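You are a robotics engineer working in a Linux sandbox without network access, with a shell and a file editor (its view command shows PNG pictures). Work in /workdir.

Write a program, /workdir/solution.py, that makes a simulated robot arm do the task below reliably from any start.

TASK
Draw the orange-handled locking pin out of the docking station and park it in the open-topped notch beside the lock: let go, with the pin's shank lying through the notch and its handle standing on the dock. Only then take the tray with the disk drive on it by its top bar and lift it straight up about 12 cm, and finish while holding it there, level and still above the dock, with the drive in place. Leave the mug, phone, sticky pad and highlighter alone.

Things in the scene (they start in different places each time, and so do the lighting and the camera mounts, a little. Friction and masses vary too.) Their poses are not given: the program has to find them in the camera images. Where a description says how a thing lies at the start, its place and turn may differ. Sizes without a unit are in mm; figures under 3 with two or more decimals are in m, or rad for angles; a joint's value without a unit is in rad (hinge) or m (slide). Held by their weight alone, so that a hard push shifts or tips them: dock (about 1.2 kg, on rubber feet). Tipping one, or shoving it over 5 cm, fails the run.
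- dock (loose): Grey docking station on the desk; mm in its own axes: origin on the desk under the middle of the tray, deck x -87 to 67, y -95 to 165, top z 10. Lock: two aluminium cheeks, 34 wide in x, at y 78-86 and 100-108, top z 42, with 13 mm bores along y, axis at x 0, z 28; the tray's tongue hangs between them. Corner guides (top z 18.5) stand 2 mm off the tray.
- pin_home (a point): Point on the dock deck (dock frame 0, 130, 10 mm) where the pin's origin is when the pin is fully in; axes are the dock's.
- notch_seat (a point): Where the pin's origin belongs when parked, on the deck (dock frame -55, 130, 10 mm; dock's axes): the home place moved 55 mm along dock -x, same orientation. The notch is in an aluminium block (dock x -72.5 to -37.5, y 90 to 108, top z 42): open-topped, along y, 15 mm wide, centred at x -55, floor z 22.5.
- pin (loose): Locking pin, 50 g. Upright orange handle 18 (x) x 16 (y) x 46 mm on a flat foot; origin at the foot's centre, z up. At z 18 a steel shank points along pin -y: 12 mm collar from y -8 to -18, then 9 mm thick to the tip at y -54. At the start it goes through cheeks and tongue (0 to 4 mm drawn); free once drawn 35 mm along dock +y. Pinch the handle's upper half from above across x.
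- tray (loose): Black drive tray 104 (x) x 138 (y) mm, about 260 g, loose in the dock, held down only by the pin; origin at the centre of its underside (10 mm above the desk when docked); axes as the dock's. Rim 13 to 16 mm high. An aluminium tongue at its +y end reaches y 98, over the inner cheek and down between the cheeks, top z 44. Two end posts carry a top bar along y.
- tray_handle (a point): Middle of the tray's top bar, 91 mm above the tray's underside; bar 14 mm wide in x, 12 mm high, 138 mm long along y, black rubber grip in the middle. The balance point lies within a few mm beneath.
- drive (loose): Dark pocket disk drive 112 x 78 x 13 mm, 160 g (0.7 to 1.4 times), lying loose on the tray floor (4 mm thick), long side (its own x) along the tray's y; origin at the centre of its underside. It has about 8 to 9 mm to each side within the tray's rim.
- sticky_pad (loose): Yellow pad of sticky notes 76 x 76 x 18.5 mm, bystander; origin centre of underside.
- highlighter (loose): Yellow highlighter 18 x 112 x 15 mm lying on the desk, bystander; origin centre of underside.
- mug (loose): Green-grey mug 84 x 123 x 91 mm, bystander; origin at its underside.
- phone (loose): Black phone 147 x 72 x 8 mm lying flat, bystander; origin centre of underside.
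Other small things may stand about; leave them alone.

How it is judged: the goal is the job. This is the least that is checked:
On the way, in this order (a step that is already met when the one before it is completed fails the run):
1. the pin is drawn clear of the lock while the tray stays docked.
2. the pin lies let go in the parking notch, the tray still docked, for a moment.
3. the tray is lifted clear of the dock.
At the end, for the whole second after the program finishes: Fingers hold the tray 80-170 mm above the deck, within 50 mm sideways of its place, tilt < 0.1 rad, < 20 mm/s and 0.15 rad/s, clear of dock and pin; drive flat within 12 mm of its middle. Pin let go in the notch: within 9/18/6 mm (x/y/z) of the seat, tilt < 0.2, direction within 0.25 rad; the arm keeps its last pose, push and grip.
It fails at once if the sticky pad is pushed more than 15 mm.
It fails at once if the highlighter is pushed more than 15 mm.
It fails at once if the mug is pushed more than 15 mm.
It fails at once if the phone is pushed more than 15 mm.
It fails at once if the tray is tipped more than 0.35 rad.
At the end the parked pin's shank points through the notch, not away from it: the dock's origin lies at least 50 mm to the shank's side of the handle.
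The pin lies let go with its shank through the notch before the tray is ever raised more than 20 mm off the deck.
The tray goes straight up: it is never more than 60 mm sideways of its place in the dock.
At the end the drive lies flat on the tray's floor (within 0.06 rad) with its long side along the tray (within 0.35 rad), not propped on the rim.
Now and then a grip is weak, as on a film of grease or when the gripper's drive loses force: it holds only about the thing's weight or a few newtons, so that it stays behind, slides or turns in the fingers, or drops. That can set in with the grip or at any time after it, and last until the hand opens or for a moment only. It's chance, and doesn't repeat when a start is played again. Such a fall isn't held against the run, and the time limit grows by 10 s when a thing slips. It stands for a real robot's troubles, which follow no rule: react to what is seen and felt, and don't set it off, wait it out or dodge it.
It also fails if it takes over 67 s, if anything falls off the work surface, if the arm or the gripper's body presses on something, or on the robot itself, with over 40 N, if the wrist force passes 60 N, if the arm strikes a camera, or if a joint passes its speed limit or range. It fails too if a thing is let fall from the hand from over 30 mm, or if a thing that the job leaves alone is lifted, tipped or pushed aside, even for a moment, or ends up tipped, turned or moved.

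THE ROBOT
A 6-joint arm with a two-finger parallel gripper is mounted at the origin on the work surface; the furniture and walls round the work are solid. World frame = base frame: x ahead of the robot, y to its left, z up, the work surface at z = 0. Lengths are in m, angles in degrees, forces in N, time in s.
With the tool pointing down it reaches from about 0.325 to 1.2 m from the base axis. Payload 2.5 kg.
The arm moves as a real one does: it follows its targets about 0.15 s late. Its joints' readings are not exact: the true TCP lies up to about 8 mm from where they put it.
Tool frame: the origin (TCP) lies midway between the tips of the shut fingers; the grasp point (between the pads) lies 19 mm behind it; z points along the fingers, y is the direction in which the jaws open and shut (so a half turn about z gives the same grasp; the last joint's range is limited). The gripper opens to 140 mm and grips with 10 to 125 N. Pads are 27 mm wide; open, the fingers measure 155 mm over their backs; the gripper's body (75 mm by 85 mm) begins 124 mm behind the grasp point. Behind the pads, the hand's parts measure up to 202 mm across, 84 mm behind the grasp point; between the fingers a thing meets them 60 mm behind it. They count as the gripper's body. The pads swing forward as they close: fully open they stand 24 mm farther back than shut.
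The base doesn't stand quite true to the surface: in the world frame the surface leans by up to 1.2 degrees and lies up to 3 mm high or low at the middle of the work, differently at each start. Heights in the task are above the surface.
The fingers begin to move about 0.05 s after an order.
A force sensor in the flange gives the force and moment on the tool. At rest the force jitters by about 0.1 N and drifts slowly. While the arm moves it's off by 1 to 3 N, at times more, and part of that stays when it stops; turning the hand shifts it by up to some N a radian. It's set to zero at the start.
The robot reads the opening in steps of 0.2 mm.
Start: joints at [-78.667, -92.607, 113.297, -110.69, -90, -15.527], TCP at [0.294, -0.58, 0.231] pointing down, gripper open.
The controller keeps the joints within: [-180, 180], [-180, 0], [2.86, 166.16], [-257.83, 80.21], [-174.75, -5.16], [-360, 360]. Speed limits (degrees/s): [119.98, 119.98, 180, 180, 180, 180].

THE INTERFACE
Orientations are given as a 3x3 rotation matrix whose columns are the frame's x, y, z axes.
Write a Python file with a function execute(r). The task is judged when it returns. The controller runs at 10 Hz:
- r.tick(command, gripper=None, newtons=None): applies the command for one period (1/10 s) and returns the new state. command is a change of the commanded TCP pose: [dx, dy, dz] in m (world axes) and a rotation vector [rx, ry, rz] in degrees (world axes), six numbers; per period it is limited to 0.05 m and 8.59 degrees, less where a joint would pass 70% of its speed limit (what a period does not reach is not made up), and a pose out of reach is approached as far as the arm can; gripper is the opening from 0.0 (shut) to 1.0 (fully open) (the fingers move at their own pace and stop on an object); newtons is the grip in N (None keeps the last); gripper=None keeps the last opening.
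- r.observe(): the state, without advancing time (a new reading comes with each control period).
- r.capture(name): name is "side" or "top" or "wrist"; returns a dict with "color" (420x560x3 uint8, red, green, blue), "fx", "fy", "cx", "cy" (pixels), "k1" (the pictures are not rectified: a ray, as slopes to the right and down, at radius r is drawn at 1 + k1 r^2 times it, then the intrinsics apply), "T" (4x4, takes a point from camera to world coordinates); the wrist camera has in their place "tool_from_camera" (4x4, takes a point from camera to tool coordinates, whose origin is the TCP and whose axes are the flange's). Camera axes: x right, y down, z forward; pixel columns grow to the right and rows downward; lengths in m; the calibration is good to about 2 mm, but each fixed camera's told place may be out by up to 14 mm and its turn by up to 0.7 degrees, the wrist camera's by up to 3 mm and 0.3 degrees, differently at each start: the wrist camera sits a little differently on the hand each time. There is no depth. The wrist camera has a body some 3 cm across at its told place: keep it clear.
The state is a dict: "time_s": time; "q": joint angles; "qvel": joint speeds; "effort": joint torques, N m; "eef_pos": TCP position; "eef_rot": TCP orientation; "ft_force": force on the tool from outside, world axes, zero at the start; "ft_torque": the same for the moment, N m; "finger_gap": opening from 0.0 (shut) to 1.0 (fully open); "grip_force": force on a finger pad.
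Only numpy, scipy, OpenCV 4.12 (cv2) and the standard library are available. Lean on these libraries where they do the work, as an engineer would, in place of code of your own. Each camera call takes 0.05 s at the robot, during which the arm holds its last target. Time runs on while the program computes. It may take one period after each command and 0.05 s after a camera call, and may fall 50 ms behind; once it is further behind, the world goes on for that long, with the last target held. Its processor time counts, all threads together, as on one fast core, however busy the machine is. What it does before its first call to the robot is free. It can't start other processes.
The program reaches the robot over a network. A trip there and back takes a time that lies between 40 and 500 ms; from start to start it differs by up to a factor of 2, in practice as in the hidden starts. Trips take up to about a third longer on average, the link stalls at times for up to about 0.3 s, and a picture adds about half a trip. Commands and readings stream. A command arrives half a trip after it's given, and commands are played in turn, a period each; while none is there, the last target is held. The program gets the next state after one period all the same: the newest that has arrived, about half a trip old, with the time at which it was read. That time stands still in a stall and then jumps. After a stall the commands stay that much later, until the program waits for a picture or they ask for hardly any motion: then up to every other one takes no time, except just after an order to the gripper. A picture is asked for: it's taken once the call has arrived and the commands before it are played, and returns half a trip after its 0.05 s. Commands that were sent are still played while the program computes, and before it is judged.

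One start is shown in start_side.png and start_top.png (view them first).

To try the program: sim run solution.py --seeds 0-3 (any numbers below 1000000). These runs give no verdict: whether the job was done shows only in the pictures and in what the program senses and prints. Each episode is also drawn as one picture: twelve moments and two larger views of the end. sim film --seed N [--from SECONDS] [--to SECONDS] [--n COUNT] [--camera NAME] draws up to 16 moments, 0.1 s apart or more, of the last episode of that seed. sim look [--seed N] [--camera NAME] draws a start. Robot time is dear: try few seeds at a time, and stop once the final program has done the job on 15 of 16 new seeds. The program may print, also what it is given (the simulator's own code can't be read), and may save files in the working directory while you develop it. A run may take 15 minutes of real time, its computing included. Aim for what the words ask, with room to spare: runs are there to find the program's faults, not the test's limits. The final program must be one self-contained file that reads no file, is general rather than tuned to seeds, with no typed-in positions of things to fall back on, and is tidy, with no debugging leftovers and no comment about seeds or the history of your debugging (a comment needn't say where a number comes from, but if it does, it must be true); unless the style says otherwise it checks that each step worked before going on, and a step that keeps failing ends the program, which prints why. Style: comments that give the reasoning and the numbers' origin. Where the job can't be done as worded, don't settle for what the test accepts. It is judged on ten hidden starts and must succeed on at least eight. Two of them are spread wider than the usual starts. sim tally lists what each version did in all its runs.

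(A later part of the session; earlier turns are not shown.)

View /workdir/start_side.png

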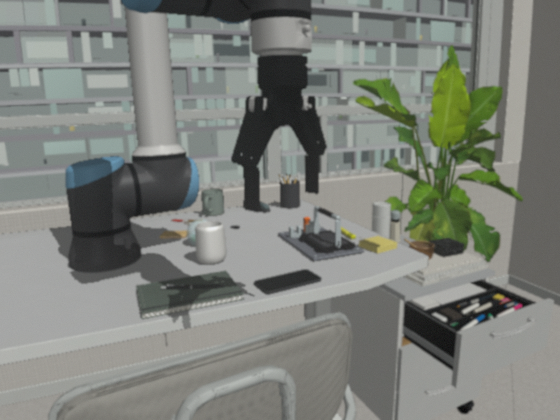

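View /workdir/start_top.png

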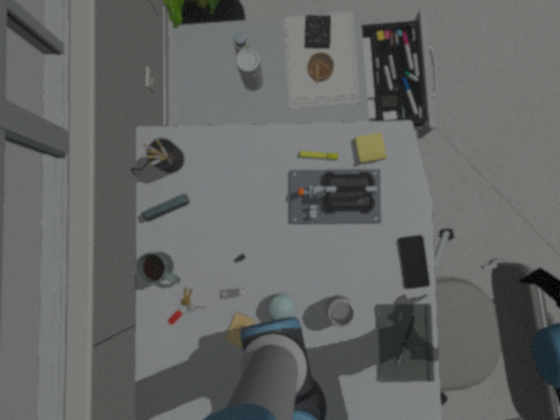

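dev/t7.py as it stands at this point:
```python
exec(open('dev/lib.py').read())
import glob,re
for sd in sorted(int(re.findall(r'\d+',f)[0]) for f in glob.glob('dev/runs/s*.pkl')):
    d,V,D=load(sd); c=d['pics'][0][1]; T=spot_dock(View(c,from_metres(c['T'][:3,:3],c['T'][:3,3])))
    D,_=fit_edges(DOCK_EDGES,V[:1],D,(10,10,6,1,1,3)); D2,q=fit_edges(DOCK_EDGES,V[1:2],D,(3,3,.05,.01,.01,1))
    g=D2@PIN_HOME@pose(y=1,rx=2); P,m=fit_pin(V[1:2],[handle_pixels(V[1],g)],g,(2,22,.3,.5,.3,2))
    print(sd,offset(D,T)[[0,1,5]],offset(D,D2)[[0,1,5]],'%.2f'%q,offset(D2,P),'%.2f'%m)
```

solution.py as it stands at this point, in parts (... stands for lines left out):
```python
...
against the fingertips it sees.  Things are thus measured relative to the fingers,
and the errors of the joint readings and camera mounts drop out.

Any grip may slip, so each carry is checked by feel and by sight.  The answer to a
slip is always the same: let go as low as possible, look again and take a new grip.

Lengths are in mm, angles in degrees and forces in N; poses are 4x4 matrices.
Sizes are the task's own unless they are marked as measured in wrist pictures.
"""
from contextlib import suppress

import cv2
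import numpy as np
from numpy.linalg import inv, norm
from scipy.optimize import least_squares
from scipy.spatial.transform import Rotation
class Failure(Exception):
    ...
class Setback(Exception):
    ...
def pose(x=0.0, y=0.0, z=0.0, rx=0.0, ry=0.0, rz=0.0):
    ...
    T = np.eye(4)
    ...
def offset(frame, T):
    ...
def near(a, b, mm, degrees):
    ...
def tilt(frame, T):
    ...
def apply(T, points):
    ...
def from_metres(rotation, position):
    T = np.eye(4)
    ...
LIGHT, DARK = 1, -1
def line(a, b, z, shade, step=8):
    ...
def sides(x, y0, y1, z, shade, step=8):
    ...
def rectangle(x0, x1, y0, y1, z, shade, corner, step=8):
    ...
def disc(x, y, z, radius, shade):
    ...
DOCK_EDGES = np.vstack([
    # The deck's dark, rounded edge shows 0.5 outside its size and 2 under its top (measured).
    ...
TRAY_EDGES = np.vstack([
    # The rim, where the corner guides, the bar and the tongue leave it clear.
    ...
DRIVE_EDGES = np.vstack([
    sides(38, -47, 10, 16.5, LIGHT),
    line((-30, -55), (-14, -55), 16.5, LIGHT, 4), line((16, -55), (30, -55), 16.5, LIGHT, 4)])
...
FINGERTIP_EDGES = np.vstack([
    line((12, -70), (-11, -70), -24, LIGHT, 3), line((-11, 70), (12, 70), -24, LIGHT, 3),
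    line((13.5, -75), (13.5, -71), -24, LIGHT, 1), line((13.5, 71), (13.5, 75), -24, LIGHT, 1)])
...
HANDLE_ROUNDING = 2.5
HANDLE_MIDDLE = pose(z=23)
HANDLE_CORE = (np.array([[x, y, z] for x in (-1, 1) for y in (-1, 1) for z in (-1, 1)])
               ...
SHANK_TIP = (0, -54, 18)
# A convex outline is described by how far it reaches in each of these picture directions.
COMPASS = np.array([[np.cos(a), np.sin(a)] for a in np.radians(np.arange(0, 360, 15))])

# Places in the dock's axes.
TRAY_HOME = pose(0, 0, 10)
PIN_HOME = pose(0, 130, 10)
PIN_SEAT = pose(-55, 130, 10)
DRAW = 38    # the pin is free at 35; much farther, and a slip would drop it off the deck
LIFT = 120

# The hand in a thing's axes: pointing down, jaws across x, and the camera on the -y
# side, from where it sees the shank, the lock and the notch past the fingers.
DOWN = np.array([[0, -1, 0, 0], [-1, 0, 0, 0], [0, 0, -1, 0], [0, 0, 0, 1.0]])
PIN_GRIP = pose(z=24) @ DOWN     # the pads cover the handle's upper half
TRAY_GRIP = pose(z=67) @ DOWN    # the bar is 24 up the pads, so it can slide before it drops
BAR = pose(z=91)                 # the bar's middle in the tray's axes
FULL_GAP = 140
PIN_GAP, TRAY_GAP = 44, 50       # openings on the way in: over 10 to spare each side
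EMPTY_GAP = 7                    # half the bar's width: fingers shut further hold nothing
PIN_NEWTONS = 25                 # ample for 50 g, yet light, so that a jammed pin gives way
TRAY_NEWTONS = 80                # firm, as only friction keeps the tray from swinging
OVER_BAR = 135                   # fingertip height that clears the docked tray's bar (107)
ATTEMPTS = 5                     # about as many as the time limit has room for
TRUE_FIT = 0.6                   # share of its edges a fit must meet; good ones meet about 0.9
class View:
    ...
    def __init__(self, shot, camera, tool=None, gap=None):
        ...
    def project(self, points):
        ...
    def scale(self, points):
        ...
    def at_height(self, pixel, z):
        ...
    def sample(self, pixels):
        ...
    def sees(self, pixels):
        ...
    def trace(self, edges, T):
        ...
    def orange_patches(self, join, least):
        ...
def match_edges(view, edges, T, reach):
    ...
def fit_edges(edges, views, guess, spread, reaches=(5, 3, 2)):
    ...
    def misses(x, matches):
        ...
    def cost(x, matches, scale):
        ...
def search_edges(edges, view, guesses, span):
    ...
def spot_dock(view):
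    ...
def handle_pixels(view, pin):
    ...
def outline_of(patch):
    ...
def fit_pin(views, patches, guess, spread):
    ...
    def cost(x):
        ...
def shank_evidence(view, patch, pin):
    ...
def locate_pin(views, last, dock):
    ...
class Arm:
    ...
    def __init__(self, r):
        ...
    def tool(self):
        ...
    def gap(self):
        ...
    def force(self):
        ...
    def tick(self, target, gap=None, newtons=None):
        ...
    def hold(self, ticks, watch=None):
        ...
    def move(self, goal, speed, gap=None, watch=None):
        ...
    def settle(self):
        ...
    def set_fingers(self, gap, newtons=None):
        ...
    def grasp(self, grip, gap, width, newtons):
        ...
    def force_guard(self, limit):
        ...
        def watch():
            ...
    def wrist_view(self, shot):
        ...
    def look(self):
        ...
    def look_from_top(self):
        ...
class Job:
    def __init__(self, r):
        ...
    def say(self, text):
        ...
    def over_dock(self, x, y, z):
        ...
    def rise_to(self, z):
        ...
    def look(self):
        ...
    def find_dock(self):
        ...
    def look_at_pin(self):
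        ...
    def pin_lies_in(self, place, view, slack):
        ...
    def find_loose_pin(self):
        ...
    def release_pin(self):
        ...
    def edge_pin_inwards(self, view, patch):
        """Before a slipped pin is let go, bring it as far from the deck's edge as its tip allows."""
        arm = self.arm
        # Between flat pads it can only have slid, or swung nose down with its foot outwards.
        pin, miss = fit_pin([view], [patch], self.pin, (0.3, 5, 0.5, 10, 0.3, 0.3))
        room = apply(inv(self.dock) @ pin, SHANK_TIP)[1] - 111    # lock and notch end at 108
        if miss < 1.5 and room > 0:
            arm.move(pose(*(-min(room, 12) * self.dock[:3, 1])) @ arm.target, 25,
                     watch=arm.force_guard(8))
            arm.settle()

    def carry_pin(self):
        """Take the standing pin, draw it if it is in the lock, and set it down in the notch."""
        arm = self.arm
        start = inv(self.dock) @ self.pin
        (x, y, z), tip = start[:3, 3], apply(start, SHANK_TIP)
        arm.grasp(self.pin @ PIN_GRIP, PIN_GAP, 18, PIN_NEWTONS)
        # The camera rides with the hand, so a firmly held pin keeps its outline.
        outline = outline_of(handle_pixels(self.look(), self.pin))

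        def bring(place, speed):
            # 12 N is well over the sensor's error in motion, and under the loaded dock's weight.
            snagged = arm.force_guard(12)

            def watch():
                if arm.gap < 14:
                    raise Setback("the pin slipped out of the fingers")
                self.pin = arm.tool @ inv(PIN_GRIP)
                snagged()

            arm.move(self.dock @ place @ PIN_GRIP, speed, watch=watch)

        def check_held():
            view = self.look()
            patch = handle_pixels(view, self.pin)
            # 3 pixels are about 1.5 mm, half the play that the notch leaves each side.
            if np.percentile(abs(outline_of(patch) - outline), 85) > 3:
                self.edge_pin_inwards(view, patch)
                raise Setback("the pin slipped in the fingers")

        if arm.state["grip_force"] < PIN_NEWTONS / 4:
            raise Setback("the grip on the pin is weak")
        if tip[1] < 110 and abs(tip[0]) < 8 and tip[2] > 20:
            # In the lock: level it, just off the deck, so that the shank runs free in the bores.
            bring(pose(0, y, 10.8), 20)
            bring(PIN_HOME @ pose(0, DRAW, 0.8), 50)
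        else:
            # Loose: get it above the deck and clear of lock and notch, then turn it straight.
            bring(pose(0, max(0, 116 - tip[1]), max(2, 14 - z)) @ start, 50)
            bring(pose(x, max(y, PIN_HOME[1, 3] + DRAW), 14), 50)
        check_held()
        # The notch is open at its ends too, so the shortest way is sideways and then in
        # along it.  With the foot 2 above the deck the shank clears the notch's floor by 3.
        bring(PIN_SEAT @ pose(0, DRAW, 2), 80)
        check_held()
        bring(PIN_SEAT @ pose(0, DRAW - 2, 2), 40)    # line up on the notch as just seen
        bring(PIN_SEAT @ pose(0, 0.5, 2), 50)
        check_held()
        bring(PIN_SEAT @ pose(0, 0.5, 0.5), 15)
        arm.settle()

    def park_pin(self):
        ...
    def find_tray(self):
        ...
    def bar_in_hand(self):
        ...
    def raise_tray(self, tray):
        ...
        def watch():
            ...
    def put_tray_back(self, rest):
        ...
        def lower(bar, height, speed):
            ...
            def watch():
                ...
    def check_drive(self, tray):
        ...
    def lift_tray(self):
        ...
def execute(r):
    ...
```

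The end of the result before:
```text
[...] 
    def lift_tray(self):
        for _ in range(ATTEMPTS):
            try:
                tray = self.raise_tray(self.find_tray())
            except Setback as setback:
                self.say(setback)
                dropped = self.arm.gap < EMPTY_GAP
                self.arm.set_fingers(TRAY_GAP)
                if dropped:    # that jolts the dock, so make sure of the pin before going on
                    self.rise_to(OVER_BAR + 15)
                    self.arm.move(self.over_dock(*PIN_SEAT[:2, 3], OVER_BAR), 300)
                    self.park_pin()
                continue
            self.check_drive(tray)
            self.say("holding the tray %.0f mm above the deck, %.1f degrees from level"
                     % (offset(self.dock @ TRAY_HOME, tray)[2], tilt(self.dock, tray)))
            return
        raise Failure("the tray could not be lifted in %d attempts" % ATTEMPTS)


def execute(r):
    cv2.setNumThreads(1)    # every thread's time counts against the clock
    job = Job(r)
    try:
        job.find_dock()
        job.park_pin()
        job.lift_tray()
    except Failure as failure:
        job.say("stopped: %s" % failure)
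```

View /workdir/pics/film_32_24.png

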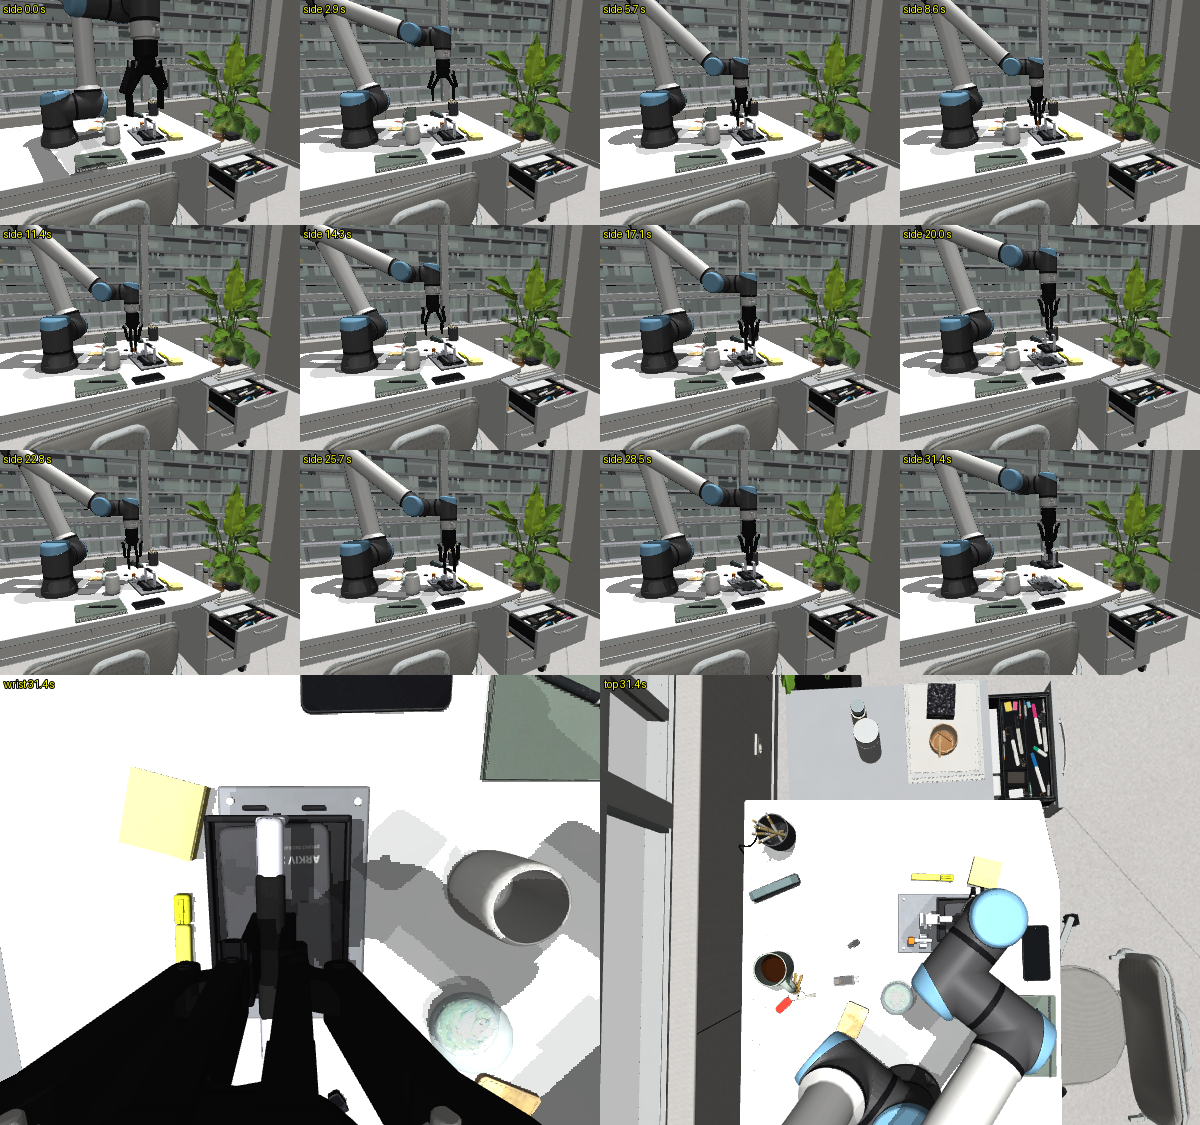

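```bash
cd /workdir; python3 - <<'E'
s=open('solution.py').read()
def rep(a,b):
    global s
    assert a in s,a
    s=s.replace(a,b)
rep("        bring(PIN_SEAT @ pose(0, 0.5, 0.5), 15)\n","        # It settles the last millimetre by itself; the stiff arm would press it on the deck.\n        bring(PIN_SEAT @ pose(0, 0.5, 1), 15)\n")
rep('"""Before a slipped pin is let go, bring it as far from the deck\'s edge as its tip allows."""','"""Before a slipped pin is let go, bring it as far onto the deck as its tip allows."""')
rep("much farther, and a slip would drop it off the deck","much farther, and a slip could drop it off the deck")
rep("measured in wrist pictures.\n","measured in trial runs.\n")
open('solution.py','w').write(s)
exec(open('dev/lib.py').read())
for sd in range(15,26):
    d,V,D=load(sd); v=V[3]; D,_=fit_edges(DOCK_EDGES,[v],D,(3,3,.05,.01,.01,1)); g=v.tool@inv(PIN_GRIP)
    P,uv,n,_=match_edges(v,line((-2,-54),(2,-54),20,LIGHT,2),g,5)
    print(sd,offset(D,g)[:4],'tip y',[round(apply(inv(D),v.at_height(u,apply(g,p)[2]))[1],1) for u,p in zip(uv,P)])
E
sim run solution.py --seeds 100-107
```

```text
15 [ -0.01 167.77  10.59  -0.01] tip y [np.float64(113.6), np.float64(113.6)]
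16 [ -0.13 167.78  10.63  -0.01] tip y [np.float64(114.3), np.float64(114.3)]
17 [ -0.07 167.92  10.57  -0.02] tip y [np.float64(114.6), np.float64(115.0)]
18 [ -0.05 168.03  10.3   -0.03] tip y [np.float64(113.5), np.float64(113.5)]
19 [  0.05 167.9   10.41  -0.03] tip y [np.float64(114.2), np.float64(114.2)]
20 [ -0.09 167.82  10.55  -0.01] tip y [np.float64(116.5), np.float64(116.5)]
21 [  0.09 133.52  10.05   1.87] tip y [np.float64(77.0)]
22 [ -0.19 167.92  10.63  -0.02] tip y [np.float64(114.4), np.float64(114.4)]
23 [  0.01 167.5   10.63  -0.01] tip y [np.float64(113.8), np.float64(113.8)]
24 [ -0.21 167.94  10.62  -0.02] tip y [np.float64(114.4), np.float64(114.4)]
25 [ -0.07 167.72  10.49  -0.04] tip y [np.float64(114.2), np.float64(114.2)]
seed 100: ran (23.29 s, 0.05 s of it while the program computed)
  peaks (forces smoothed over 0.04 s; joint_speed as a share of its limit): {'wrist_N': 6.8, 'joint_speed': 0.4}
  printed:
     14.4 s: the pin is parked
     21.9 s: holding the tray 119 mm above the deck, 0.0 degrees from level
seed 101: ran (27.67 s, 0.06 s of it while the program computed)
  peaks (forces smoothed over 0.04 s; joint_speed as a share of its limit): {'wrist_N': 6.51, 'joint_speed': 0.33}
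  printed:
     14.2 s: the pin is parked
     18.7 s: the grip on the tray gave way
     26.3 s: holding the tray 116 mm above the deck, 0.2 degrees from level
seed 102: ran (23.24 s)
  peaks (forces smoothed over 0.04 s; joint_speed as a share of its limit): {'wrist_N': 5.84, 'joint_speed': 0.34}
  printed:
     14.2 s: the pin is parked
     21.9 s: holding the tray 119 mm above the deck, 0.0 degrees from level
seed 103: ran (23.16 s, 0.05 s of it while the program computed)
  peaks (forces smoothed over 0.04 s; joint_speed as a share of its limit): {'wrist_N': 7.85, 'joint_speed': 0.37}
  printed:
     14.3 s: the pin is parked
     21.8 s: holding the tray 120 mm above the deck, 0.1 degrees from level
seed 104: ran (23.0 s, 0.05 s of it while the program computed)
  peaks (forces smoothed over 0.04 s; joint_speed as a share of its limit): {'wrist_N': 6.37, 'joint_speed': 0.38}
  printed:
     14.2 s: the pin is parked
     21.7 s: holding the tray 120 mm above the deck, 0.0 degrees from level
seed 105: ran (23.44 s, 0.05 s of it while the program computed)
  peaks (forces smoothed over 0.04 s; joint_speed as a share of its limit): {'wrist_N': 7.72, 'joint_speed': 0.39}
  printed:
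     14.8 s: the pin is parked
     22.1 s: holding the tray 119 mm above the deck, 0.1 degrees from level
seed 106: ran (23.77 s)
  peaks (forces smoothed over 0.04 s; joint_speed as a share of its limit): {'wrist_N': 8.34, 'joint_speed': 0.38}
  printed:
     14.9 s: the pin is parked
     22.4 s: holding the tray 119 mm above the deck, 0.0 degrees from level
seed 107: ran (22.42 s, 0.1 s of it while the program computed)
  peaks (forces smoothed over 0.04 s; joint_speed as a share of its limit): {'wrist_N': 6.8, 'joint_speed': 0.33}
  printed:
     13.9 s: the pin is parked
     21.1 s: holding the tray 120 mm above the deck, 0.1 degrees from level
seed 100 drawn, picture: /workdir/pics/film_40_100.png
seed 101 drawn, picture: /workdir/pics/film_40_101.png
seed 102 drawn, picture: /workdir/pics/film_40_102.png
seed 103 drawn, picture: /workdir/pics/film_40_103.png
seed 104 drawn, picture: /workdir/pics/film_40_104.png
seed 105 drawn, picture: /workdir/pics/film_40_105.png
seed 106 drawn, picture: /workdir/pics/film_40_106.png
seed 107 drawn, picture: /workdir/pics/film_40_107.png
8 run
```

```bash
cd /workdir; sim run solution.py --seeds 108-115 | grep -v drawn; sim tally | tail -8; python3 - <<'E'
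import cv2,glob,numpy as np
for k,r in enumerate((range(100,108),range(108,116))):
    I=[]
    for s in r:
        a=cv2.imread(glob.glob(f'pics/film_*_{s}.png')[0])[675:]
        b=np.vstack([cv2.resize(a[50:300,110:430],(480,375)),cv2.resize(a[110:380,730:1070],(480,381))]); cv2.putText(b,str(s),(5,25),0,.9,(0,0,255),2); I.append(b)
    cv2.imwrite(f'dev/e{k}.png',np.vstack([np.hstack(I[:4]),np.hstack(I[4:])]))
E
```

View /workdir/dev/e0.png

View /workdir/dev/e1.png

```text
seed 108: ran (22.6 s, 0.05 s of it while the program computed)
  peaks (forces smoothed over 0.04 s; joint_speed as a share of its limit): {'wrist_N': 7.05, 'joint_speed': 0.34}
  printed:
     13.9 s: the pin is parked
     21.3 s: holding the tray 120 mm above the deck, 0.0 degrees from level
seed 109: ran (28.0 s, 0.12 s of it while the program computed)
  peaks (forces smoothed over 0.04 s; joint_speed as a share of its limit): {'wrist_N': 6.8, 'joint_speed': 0.35}
  printed:
     14.3 s: the pin is parked
     19.4 s: the tray stayed behind
     26.7 s: holding the tray 120 mm above the deck, 0.1 degrees from level
seed 110: ran (23.02 s)
  peaks (forces smoothed over 0.04 s; joint_speed as a share of its limit): {'wrist_N': 7.04, 'joint_speed': 0.36}
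  printed:
     14.3 s: the pin is parked
     21.7 s: holding the tray 119 mm above the deck, 0.0 degrees from level
seed 111: ran (22.47 s, 0.05 s of it while the program computed)
  peaks (forces smoothed over 0.04 s; joint_speed as a share of its limit): {'wrist_N': 6.49, 'joint_speed': 0.33}
  printed:
     13.9 s: the pin is parked
     21.2 s: holding the tray 119 mm above the deck, 0.1 degrees from level
seed 112: ran (22.57 s)
  peaks (forces smoothed over 0.04 s; joint_speed as a share of its limit): {'wrist_N': 7.92, 'joint_speed': 0.36}
  printed:
     13.8 s: the pin is parked
     21.3 s: holding the tray 120 mm above the deck, 0.1 degrees from level
seed 113: ran (22.88 s)
  peaks (forces smoothed over 0.04 s; joint_speed as a share of its limit): {'wrist_N': 6.22, 'joint_speed': 0.36}
  printed:
     14.2 s: the pin is parked
     21.6 s: holding the tray 119 mm above the deck, 0.2 degrees from level
seed 114: ran (22.39 s)
  peaks (forces smoothed over 0.04 s; joint_speed as a share of its limit): {'wrist_N': 6.42, 'joint_speed': 0.35}
  printed:
     13.8 s: the pin is parked
     21.1 s: holding the tray 119 mm above the deck, 0.1 degrees from level
seed 115: ran (22.77 s, 0.05 s of it while the program computed)
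  peaks (forces smoothed over 0.04 s; joint_speed as a share of its limit): {'wrist_N': 7.53, 'joint_speed': 0.35}
  printed:
     14.1 s: the pin is parked
     21.4 s: holding the tray 120 mm above the deck, 0.1 degrees from level
8 run
version 3, dev/try.py: 2 runs, on seeds 0-1; peak wrist force 1 N, highest fall 0 mm, largest shift of a thing to be left alone 0 mm
version 4, dev/try.py: 2 runs, on seeds 0-1; peak wrist force 8 N, highest fall 0 mm, largest shift of a thing to be left alone 0 mm
version 5, dev/try.py: 6 runs, on seeds 2-7; peak wrist force 9 N, highest fall 0 mm, largest shift of a thing to be left alone 0 mm
version 6, dev/try.py: 6 runs, on seeds 8-13; peak wrist force 75 N, highest fall 81 mm, largest shift of a thing to be left alone 27 mm
version 7, dev/try.py: 4 runs, on seeds 14-17; peak wrist force 9 N, highest fall 47 mm, largest shift of a thing to be left alone 0 mm
version 8, dev/try.py: 3 runs, on seeds 18-20; peak wrist force 62 N, highest fall 3 mm, largest shift of a thing to be left alone 0 mm
version 9, dev/try.py: 5 runs, on seeds 21-25; peak wrist force 18 N, highest fall 86 mm, largest shift of a thing to be left alone 0 mm
version 10, solution.py as it stands: 16 runs, on seeds 100-115; peak wrist force 8 N, highest fall 0 mm, largest shift of a thing to be left alone 0 mm
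```

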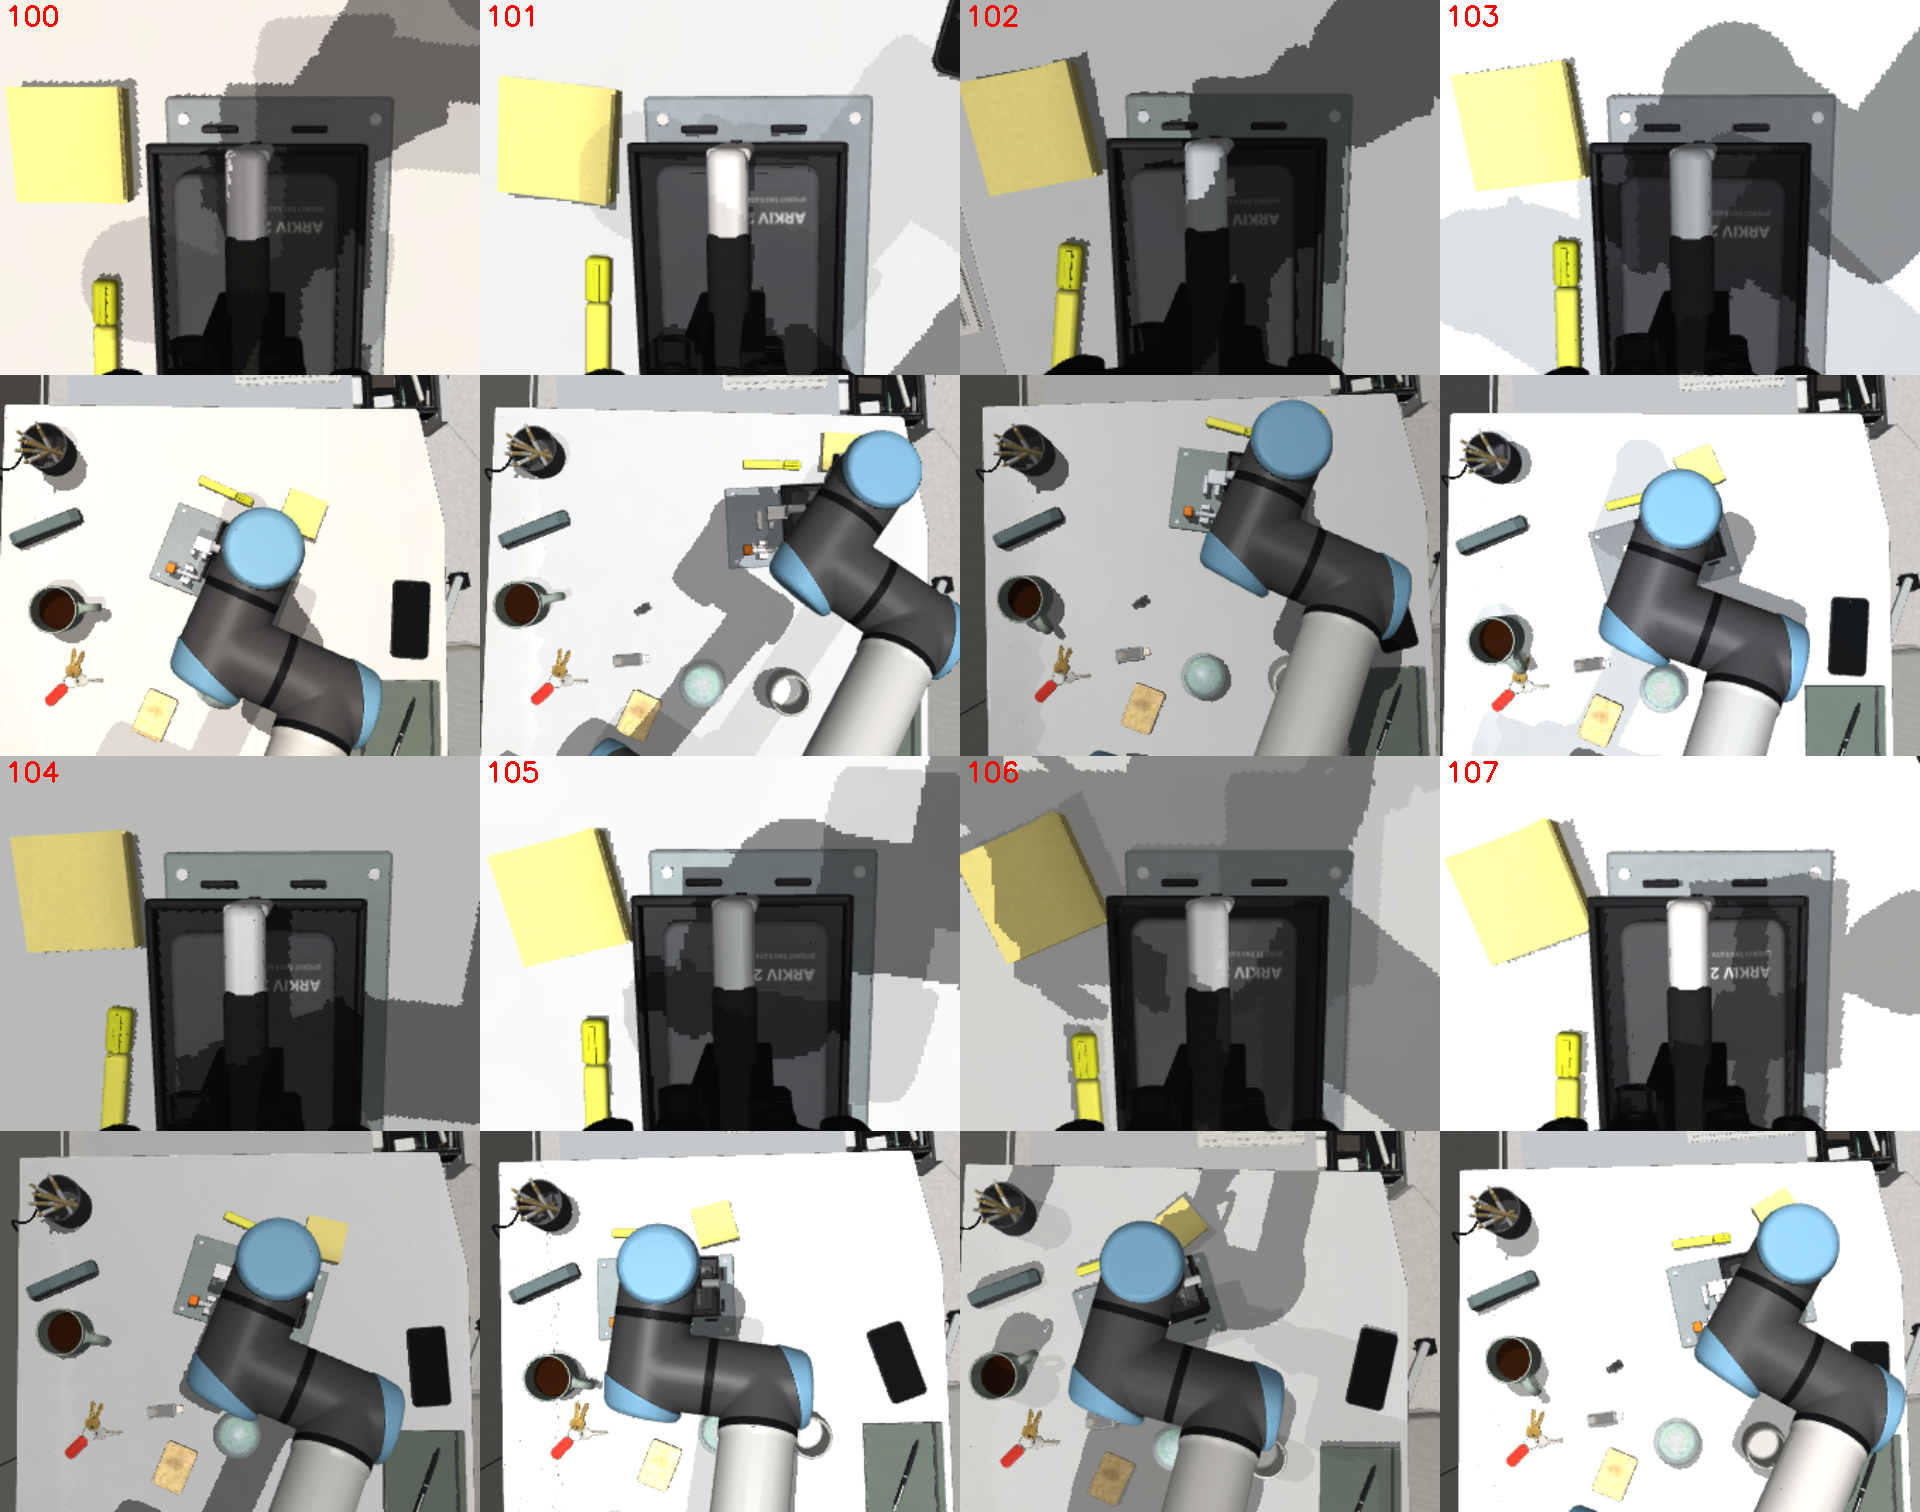

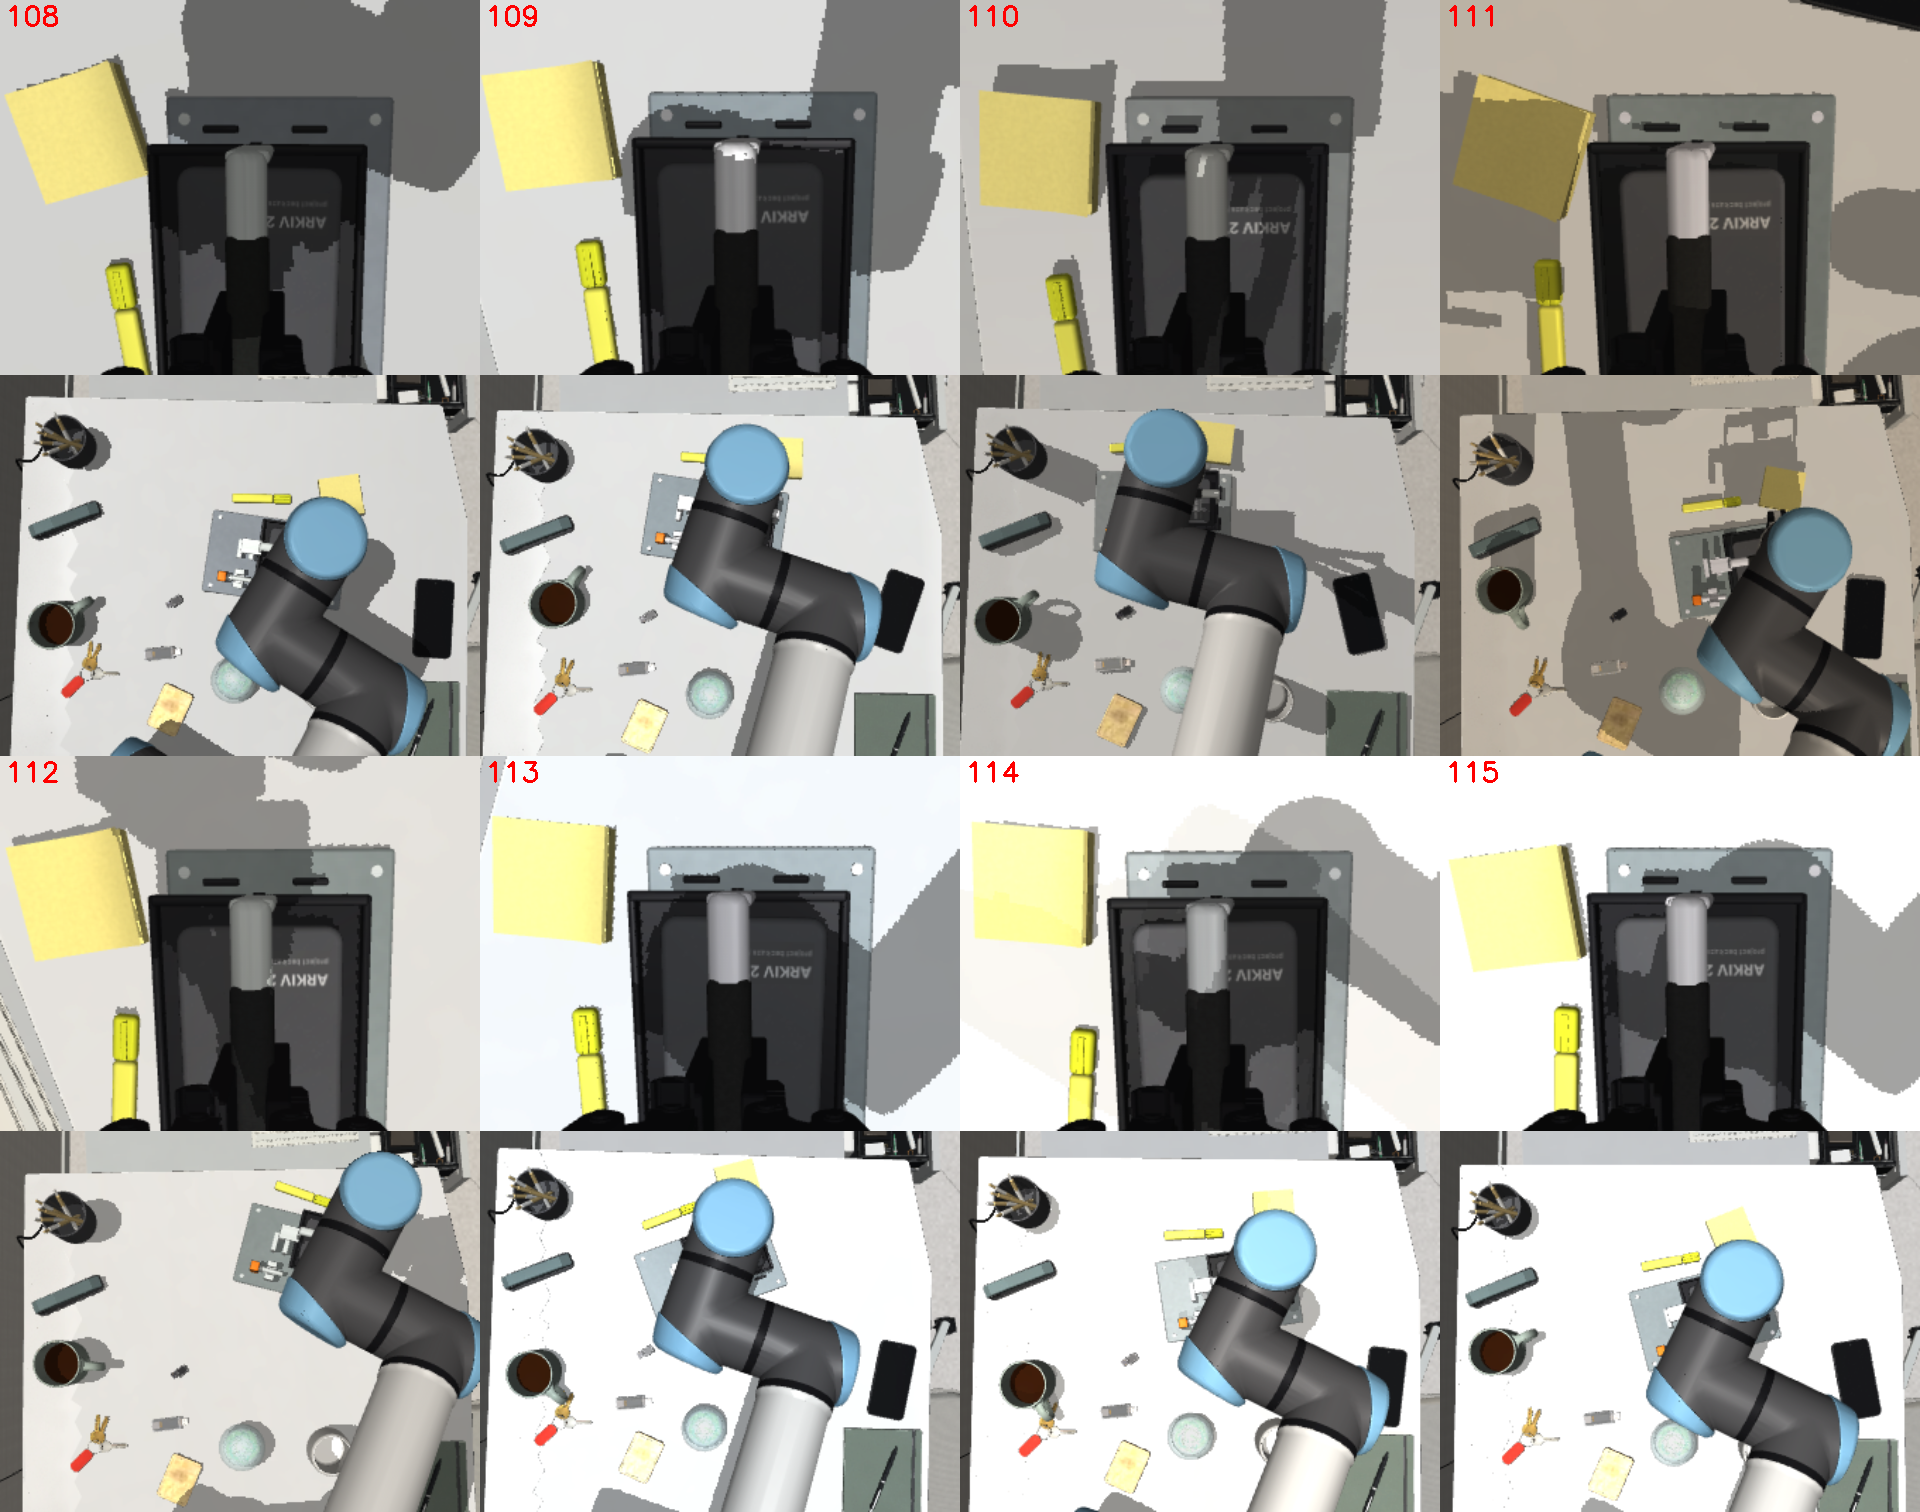

